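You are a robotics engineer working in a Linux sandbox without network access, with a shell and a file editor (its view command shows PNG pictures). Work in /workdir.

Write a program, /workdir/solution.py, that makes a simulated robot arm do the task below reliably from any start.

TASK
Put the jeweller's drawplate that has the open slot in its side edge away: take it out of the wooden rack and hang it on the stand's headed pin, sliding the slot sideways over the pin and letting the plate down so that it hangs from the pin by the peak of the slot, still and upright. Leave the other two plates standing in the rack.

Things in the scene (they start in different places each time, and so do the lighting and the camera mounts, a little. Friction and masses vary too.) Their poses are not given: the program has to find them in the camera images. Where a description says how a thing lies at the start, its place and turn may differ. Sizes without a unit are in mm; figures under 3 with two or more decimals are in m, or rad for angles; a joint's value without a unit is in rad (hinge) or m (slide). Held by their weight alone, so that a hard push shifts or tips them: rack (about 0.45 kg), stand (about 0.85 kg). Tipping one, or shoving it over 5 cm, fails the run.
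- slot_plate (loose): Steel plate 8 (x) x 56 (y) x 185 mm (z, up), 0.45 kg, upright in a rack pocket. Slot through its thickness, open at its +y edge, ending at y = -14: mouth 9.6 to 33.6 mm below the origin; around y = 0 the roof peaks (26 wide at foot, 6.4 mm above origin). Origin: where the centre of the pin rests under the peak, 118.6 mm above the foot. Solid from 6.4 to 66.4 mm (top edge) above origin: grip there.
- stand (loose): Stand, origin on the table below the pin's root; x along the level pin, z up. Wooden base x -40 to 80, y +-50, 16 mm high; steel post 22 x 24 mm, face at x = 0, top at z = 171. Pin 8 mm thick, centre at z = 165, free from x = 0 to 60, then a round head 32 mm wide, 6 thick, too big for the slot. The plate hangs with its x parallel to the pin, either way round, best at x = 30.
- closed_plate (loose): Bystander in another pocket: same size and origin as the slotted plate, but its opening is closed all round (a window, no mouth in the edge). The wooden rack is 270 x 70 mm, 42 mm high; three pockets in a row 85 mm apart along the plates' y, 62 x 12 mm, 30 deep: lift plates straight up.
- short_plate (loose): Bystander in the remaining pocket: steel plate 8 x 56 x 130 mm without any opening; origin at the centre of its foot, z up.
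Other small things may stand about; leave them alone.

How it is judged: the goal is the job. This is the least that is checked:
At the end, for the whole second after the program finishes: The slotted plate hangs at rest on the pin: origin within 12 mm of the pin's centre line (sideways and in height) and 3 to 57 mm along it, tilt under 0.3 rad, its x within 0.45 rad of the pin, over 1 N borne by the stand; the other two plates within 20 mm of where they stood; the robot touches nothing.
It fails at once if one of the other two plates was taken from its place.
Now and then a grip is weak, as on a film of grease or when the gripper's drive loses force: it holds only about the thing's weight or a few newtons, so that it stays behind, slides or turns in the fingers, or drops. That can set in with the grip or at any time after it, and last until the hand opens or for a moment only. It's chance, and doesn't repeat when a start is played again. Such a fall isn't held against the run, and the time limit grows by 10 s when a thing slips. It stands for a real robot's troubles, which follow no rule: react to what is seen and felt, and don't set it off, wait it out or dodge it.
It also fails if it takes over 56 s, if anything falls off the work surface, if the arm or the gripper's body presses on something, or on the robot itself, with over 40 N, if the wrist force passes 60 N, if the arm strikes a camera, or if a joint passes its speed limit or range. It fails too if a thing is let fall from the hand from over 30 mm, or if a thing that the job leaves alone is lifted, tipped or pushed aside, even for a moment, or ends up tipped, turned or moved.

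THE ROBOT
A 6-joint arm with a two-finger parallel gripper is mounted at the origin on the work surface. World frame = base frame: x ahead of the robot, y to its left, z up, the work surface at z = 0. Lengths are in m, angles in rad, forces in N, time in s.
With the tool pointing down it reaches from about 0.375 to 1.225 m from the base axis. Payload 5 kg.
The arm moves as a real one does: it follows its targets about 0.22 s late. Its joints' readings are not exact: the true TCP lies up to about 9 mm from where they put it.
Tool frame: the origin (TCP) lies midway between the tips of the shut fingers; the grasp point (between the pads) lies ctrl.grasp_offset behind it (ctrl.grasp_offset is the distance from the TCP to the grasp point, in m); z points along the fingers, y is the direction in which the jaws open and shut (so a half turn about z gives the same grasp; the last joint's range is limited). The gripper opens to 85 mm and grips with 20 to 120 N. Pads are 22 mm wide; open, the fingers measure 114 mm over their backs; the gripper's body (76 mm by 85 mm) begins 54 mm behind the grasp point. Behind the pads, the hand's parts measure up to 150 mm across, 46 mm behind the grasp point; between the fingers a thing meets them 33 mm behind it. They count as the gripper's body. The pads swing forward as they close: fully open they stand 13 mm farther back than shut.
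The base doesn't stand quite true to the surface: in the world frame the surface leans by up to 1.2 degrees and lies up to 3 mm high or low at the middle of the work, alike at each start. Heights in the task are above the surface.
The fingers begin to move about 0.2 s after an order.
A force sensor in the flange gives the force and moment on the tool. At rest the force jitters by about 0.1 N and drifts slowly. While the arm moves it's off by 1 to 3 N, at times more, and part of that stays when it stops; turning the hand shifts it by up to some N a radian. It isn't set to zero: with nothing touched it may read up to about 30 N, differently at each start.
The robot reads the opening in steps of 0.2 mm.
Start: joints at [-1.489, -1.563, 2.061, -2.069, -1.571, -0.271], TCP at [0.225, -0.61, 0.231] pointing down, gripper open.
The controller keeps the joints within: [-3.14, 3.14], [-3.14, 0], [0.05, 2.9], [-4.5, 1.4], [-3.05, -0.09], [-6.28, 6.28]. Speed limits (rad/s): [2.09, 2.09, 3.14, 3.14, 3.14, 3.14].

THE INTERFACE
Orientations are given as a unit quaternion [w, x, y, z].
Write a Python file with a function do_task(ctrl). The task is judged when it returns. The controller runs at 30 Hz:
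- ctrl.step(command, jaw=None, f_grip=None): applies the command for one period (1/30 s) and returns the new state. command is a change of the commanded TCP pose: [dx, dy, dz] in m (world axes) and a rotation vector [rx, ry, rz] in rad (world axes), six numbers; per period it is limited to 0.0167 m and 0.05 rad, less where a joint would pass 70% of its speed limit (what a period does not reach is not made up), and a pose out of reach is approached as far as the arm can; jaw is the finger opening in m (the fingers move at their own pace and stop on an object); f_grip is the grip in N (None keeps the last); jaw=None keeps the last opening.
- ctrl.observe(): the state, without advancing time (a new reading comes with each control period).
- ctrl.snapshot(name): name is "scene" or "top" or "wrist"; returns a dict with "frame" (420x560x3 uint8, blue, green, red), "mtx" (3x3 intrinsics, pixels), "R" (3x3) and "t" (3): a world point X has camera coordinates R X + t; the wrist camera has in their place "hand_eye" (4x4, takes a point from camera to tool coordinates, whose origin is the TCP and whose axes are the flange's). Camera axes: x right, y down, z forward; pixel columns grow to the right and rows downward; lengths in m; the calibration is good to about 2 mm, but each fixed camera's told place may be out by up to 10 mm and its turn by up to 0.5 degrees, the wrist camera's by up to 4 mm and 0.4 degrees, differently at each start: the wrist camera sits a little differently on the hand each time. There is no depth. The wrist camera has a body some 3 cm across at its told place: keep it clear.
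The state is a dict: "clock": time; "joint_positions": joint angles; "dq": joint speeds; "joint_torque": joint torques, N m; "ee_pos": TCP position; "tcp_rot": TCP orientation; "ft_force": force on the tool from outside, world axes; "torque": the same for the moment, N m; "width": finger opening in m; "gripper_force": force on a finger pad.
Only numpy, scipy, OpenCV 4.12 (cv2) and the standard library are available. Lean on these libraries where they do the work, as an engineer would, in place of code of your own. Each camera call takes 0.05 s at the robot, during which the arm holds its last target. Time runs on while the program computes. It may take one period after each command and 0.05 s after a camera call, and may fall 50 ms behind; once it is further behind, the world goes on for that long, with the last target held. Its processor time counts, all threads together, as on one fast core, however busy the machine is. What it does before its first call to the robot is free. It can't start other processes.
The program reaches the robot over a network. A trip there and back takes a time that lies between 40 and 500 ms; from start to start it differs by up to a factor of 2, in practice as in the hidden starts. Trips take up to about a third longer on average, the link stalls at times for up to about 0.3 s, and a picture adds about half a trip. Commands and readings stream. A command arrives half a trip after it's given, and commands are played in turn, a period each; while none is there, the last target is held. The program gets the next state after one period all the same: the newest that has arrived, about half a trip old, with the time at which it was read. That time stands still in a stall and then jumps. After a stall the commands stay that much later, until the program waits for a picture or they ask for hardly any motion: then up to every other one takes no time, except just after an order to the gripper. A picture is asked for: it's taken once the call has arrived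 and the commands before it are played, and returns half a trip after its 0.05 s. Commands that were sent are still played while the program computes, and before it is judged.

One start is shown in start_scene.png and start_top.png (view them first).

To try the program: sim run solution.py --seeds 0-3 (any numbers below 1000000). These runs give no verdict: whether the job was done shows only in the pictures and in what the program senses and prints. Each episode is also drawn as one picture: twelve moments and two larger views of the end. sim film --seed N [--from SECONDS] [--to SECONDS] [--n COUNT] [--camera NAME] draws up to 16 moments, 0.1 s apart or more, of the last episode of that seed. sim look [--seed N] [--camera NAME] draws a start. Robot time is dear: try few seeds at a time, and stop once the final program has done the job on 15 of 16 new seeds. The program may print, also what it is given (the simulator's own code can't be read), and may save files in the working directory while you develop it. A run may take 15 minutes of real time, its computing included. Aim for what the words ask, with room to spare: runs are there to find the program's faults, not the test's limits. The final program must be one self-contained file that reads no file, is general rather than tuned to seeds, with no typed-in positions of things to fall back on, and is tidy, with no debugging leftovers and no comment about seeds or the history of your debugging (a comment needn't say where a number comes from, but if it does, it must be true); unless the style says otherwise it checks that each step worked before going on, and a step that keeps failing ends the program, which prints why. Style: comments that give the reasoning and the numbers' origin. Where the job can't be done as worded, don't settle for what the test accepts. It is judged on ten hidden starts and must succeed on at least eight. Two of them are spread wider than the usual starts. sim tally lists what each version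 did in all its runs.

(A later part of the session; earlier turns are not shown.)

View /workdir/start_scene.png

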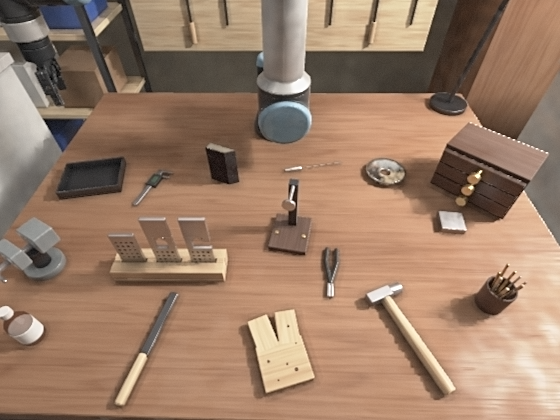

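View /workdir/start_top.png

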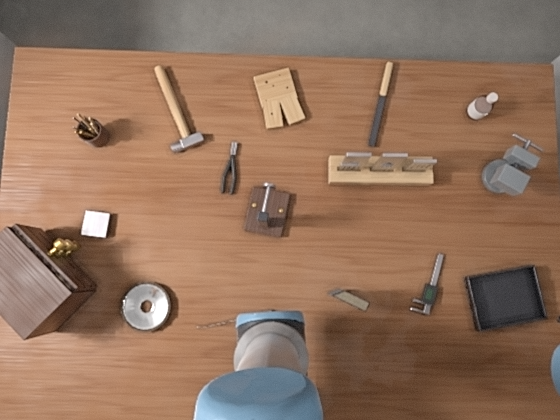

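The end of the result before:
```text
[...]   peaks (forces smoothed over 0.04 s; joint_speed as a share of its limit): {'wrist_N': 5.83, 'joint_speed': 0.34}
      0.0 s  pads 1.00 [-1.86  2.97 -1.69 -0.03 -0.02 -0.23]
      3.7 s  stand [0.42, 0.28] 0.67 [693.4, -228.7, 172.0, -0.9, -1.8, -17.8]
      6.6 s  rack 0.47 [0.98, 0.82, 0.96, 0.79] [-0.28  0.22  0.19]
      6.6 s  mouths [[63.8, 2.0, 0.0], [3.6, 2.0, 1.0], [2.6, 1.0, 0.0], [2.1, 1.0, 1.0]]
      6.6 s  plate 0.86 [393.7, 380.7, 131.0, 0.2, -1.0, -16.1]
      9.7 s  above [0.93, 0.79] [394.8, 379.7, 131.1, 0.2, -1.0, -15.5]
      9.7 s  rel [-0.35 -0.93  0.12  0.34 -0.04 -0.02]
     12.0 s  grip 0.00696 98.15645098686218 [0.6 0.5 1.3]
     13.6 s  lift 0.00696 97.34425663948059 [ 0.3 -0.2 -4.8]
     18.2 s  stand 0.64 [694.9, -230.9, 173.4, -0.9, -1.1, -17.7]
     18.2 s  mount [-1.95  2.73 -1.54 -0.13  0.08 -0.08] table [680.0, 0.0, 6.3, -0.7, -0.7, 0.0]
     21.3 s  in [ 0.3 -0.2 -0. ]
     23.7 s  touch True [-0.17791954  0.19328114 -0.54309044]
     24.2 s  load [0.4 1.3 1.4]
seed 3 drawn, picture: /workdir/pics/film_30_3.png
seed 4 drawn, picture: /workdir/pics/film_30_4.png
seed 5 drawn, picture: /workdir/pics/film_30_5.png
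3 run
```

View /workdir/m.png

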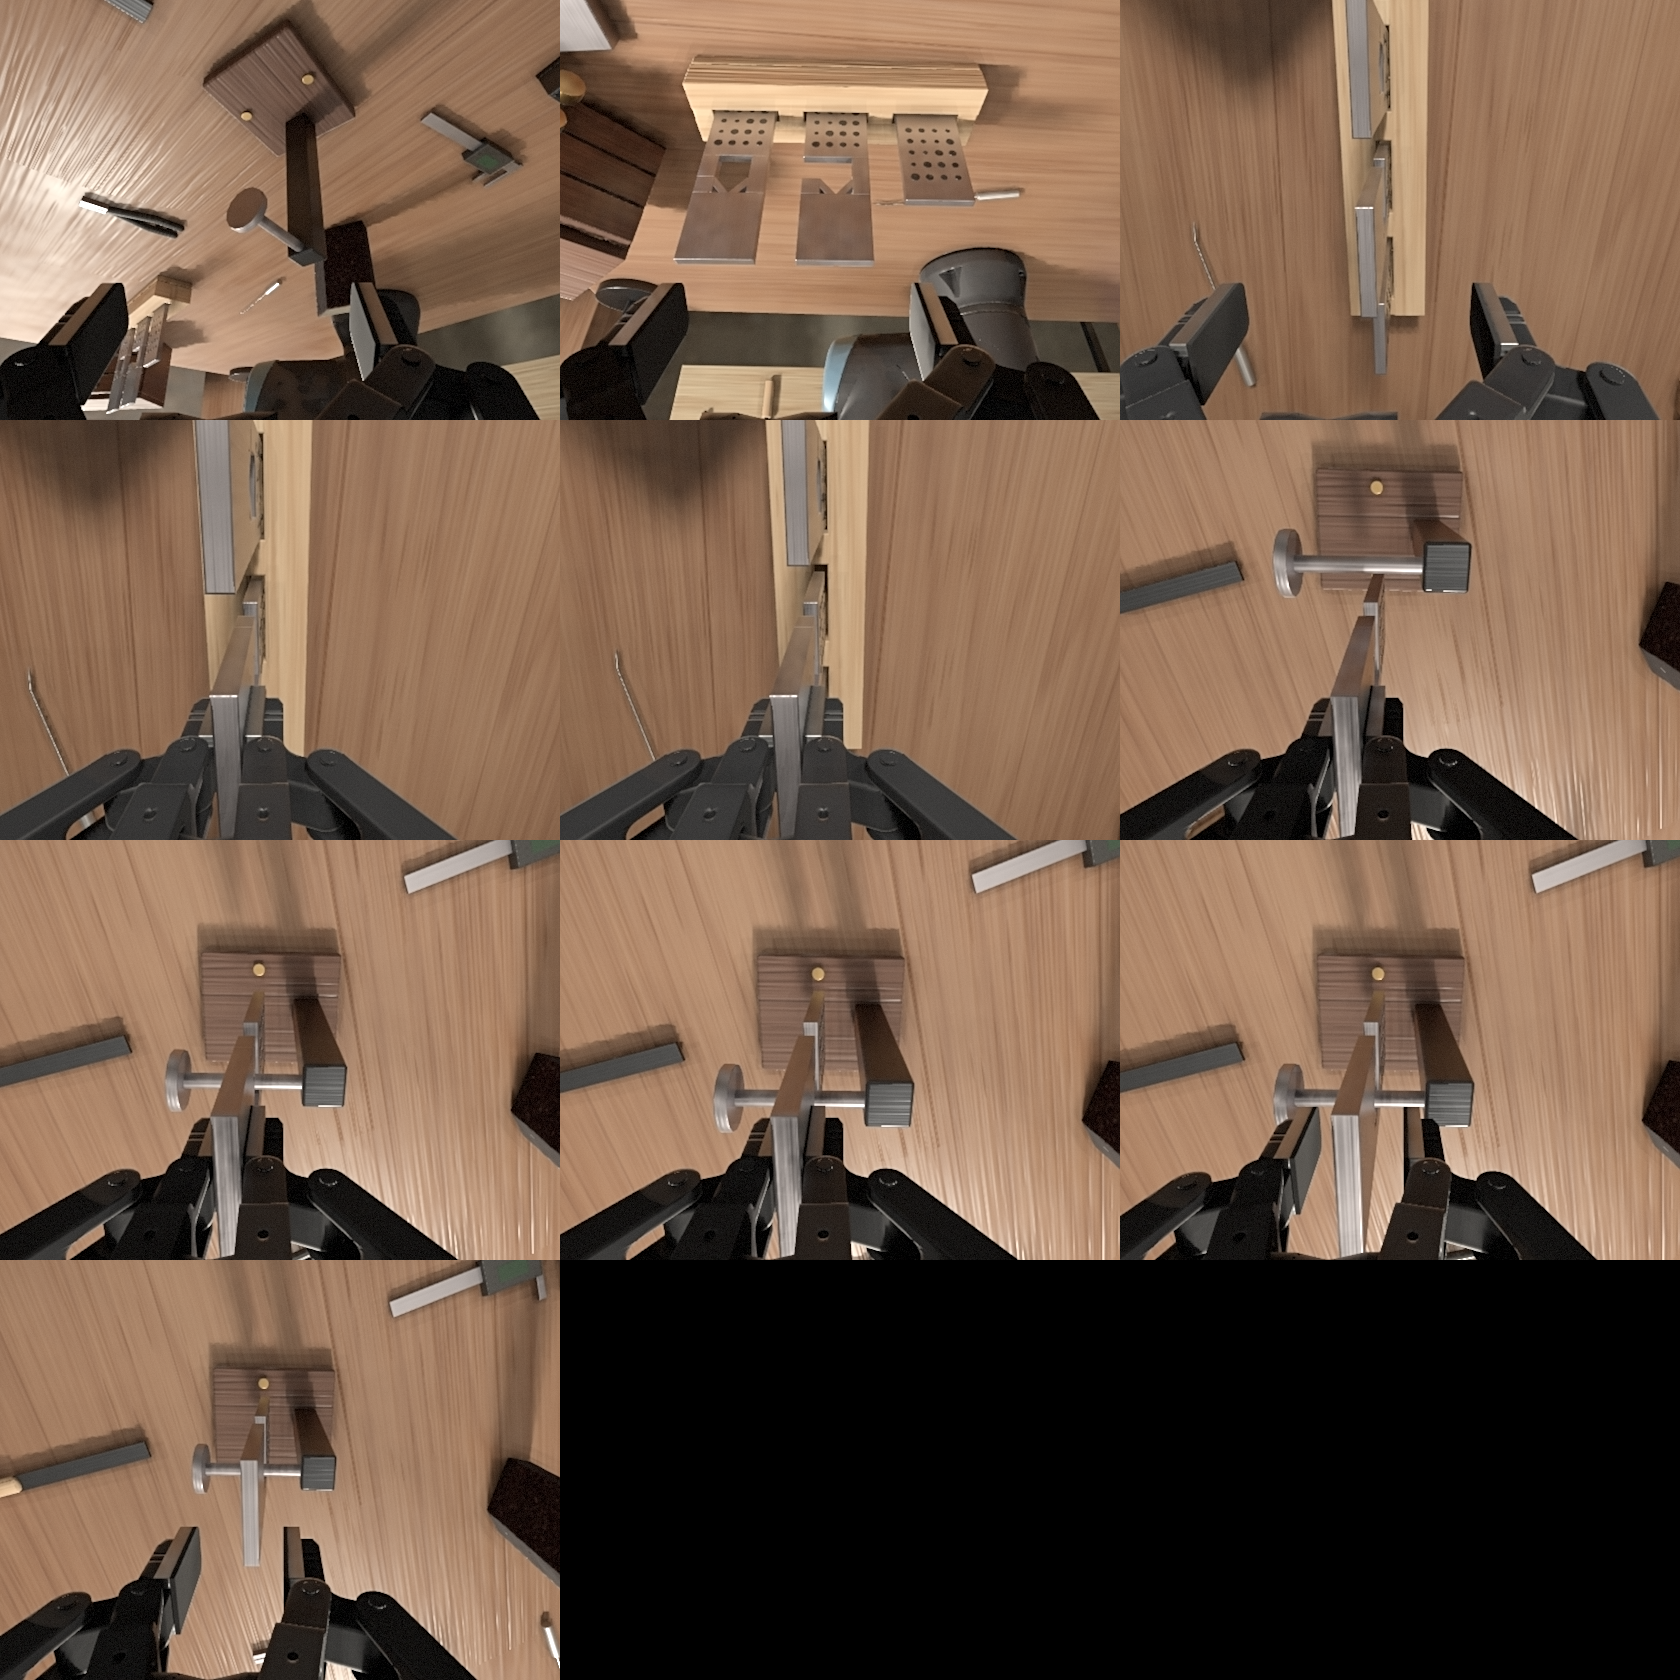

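```bash
cd /workdir; cat > replay.py <<'E'
import pickle,sys,cv2,numpy as np,time
exec(open('solution.py').read())
np.set_printoptions(precision=2,suppress=True,linewidth=160)
def show(d): return np.r_[d[:3]/MM,d[3:]/DEG]
class Replay:
    grasp_offset=0.0187
    def __init__(s,f): s.L=pickle.load(open(f,'rb')); s.i=0; s.last=s.L[0][2]
    def nxt(s,kind):
        if s.i<len(s.L) and s.L[s.i][0]==kind: s.last=s.L[s.i][2]; s.i+=1
        return s.last
    def step(s,*a,**k): return s.nxt('step')
    def observe(s): return s.nxt('observe')
    def snapshot(s,n):
        while s.L[s.i][0]!='snapshot': s.last=s.L[s.i][2]; s.i+=1
        s.i+=1; return s.L[s.i-1][2]
def draw(v,items,f=2):
    im=cv2.resize(v.frame,None,fx=f,fy=f,interpolation=cv2.INTER_CUBIC)
    for sh,T in items:
        p,a,l=v.pieces(sh,T,[i for i in items if i[1] is not T]); uv=v.project(p,T)
        for u,d in zip(uv,a*l[:,None]*.25): cv2.line(im,tuple((((u-d+.5)*f-.5)*16).astype(int)),tuple((((u+d+.5)*f-.5)*16).astype(int)),(0,255,0),1,cv2.LINE_AA,4)
    return im
E
cat > t5.py <<'E'
from replay import *
rows=[]
for s in (3,4,5):
    j=Job(Replay(f'data/r{s}.pkl')); j.say=lambda t:0; j.run()
    ims=[]
    for sg in [x for x in j.sightings if x.body is j.stand]:
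        v=sg.view; it=lambda T:[(STAND,T)]+[(b.shape,b.pose(v.tool)) for b in sg.hidden_by]
        a=draw(v,it(j.stand.pose()),3)
        b=Body(STAND,j.stand.pose()@shift(.03,0,.165),spread(4,1)); c=Body(STAND,shift(-.03,0,-.165),np.zeros(6),b); n=Sighting(v,c,sg.hidden_by); adjust([b],[n])
        print(s,sg.agreement(),n.agreement(),show(b.x*b.sigma))
        ims.append(a[50:850,420:1120])
    ims.append(draw(v,it(c.pose()),3)[50:850,420:1120]); rows.append(np.hstack(ims))
cv2.imwrite('m.png',np.vstack(rows[:2]))
E
python3 t5.py
```

View /workdir/m.png

```text
3 0.6048387096774194 0.696 [-0.35  0.74 -0.56 -0.93 -0.82 -0.3 ]
3 0.4576271186440678 0.7589285714285714 [ 0.99  1.28 -8.15 -0.14 -0.44 -1.04]
4 0.72 0.696 [-0.89  0.89 -0.94 -0.91 -0.18  0.01]
4 0.4336283185840708 0.5964912280701754 [-0.13 -0.79 -4.56  0.41 -0.93  0.62]
5 0.5826771653543307 0.6692913385826772 [-2.68  1.72 -1.79 -0.19 -0.77 -0.06]
5 0.6403508771929824 0.6260869565217392 [ 0.12  0.43 -0.57 -0.23  0.01 -0.07]
```

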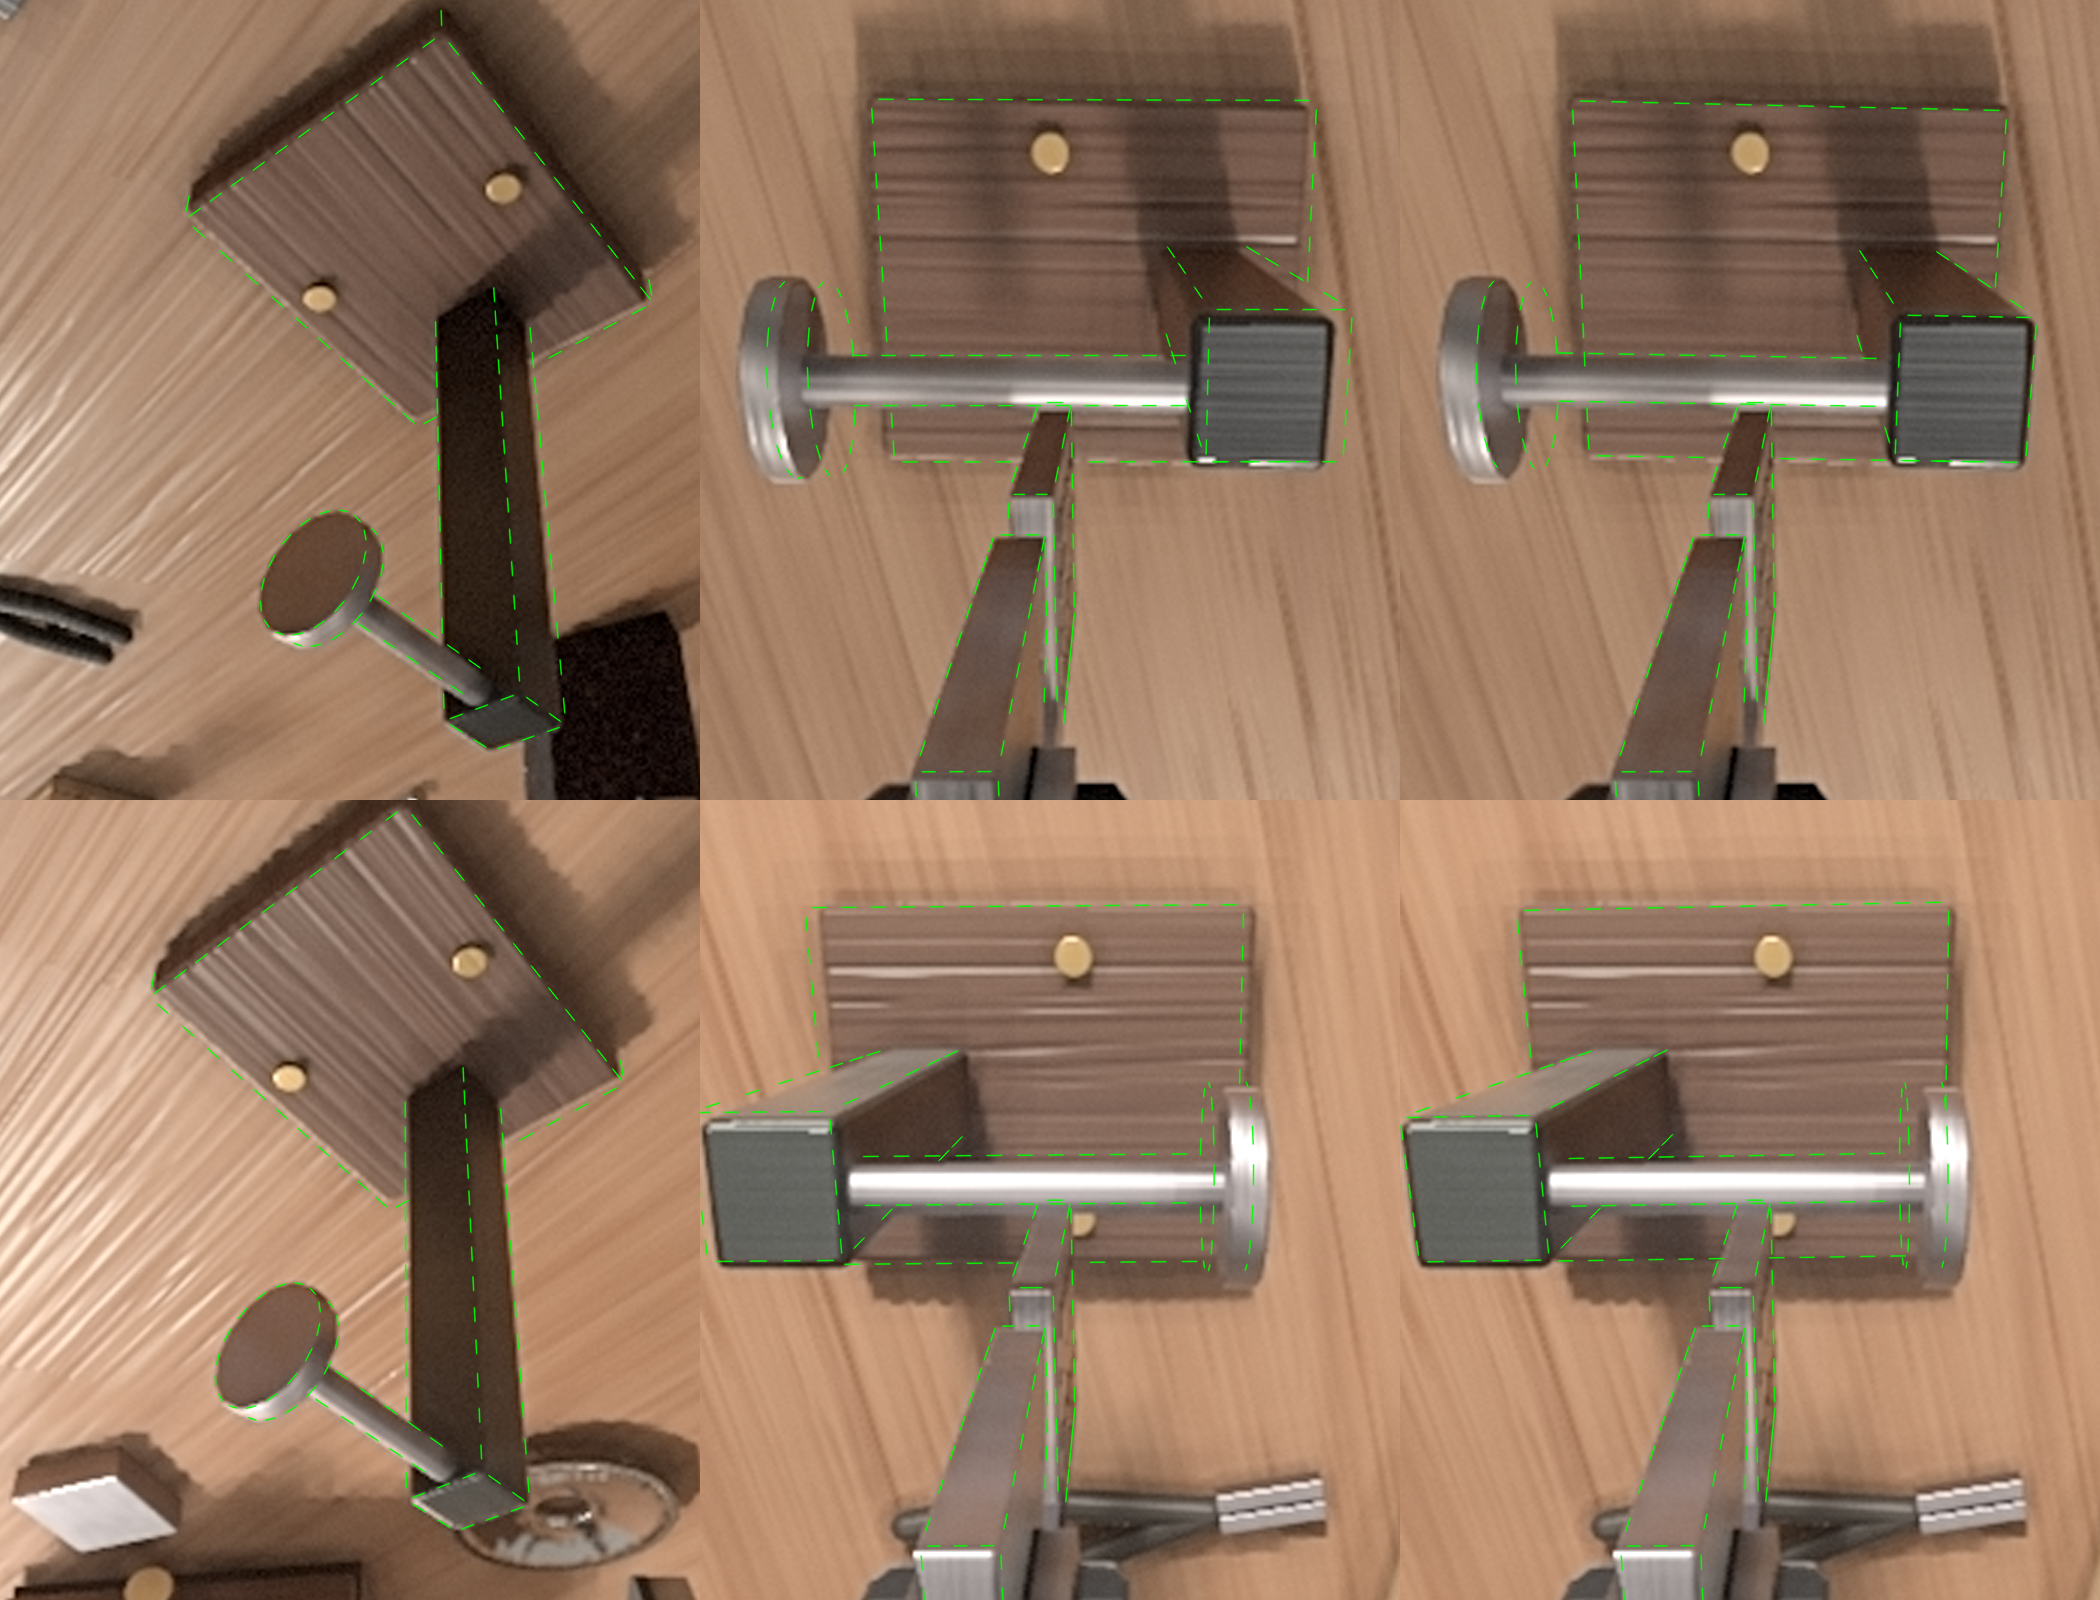

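```bash
cd /workdir; python3 - <<'E'
import pickle,numpy as np
for s in (3,4,5):
    L=pickle.load(open(f'data/r{s}.pkl','rb')); S=[r for k,a,r in L if k=='step']
    import matplotlib; matplotlib.use('Agg'); import matplotlib.pyplot as plt
    if s==3: fig,ax=plt.subplots(3,1,figsize=(18,12))
    t=[x['clock'] for x in S]; f=np.array([x['ft_force'] for x in S]); a=ax[s-3]
    a.plot(t,f-f[0]); a.plot(t,[x['gripper_force']/20 for x in S],'k'); a.plot(t,[x['ee_pos'][2]*20 for x in S],'m');a.plot(t,[x['width']*100 for x in S],'c'); a.grid()
plt.tight_layout(); plt.savefig('m.png')
E
```

View /workdir/m.png

```text
Traceback (most recent call last):
  File "<stdin>", line 4, in <module>
ModuleNotFoundError: No module named 'matplotlib'
```

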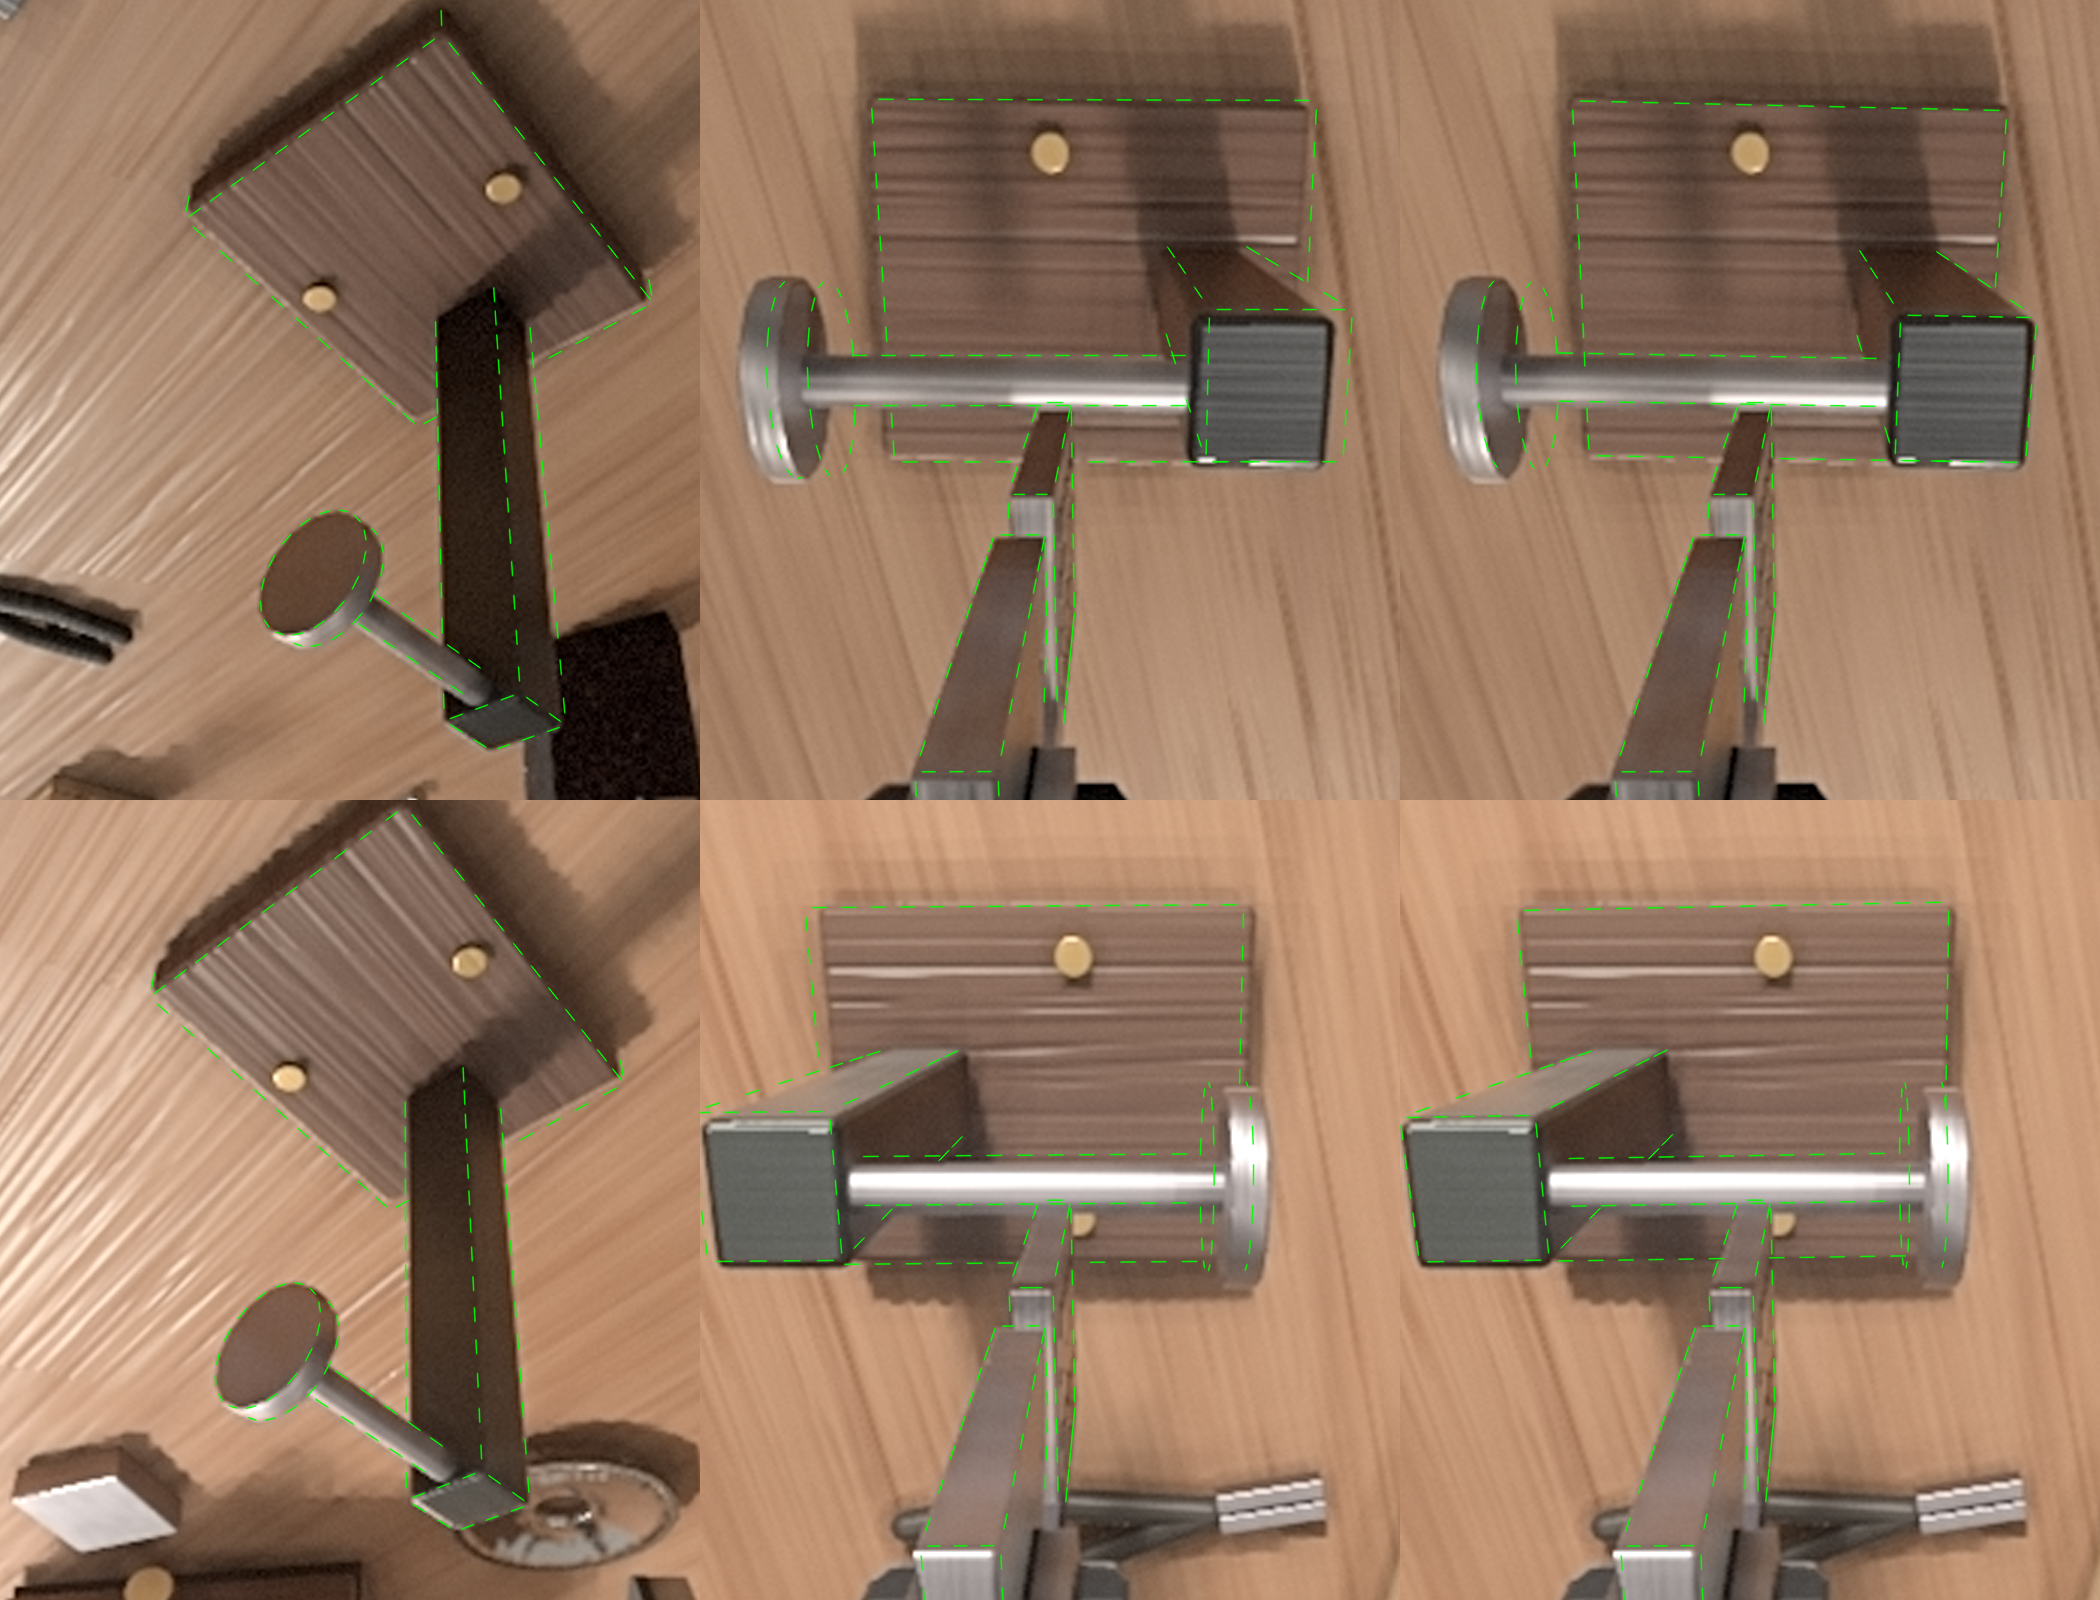

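```bash
cd /workdir; cat > plot.py <<'E'
import pickle,sys,cv2,numpy as np
rows=[]
for s in sys.argv[1:]:
    S=[r for k,a,r in pickle.load(open(f'data/r{s}.pkl','rb')) if k=='step']
    t=np.array([x['clock'] for x in S]); f=np.array([x['ft_force'] for x in S]); im=np.full((400,1800,3),255,np.uint8); k=1780/t[-1]
    for y in range(-8,12,2): cv2.line(im,(0,220-y*20),(1800,220-y*20),(220,)*3); cv2.putText(im,str(y),(0,220-y*20),0,.4,(0,0,0))
    for x in range(0,int(t[-1])+1,2): cv2.line(im,(int(x*k),0),(int(x*k),400),(220,)*3); cv2.putText(im,str(x),(int(x*k),395),0,.4,(0,0,0))
    for y,c in [*zip((f-f[0]).T,[(0,0,255),(0,160,0),(255,0,0)]),([x['gripper_force']/10 for x in S],(0,0,0)),([x['ee_pos'][2]*20 for x in S],(255,0,255)),([x['width']*100 for x in S],(200,200,0))]:
        cv2.polylines(im,[np.c_[t*k,220-np.array(y)*20].astype(np.int32)],False,c,1,cv2.LINE_AA)
    rows.append(im)
cv2.imwrite('m.png',np.vstack(rows))
E
python3 plot.py 3 4 5
```

View /workdir/m.png

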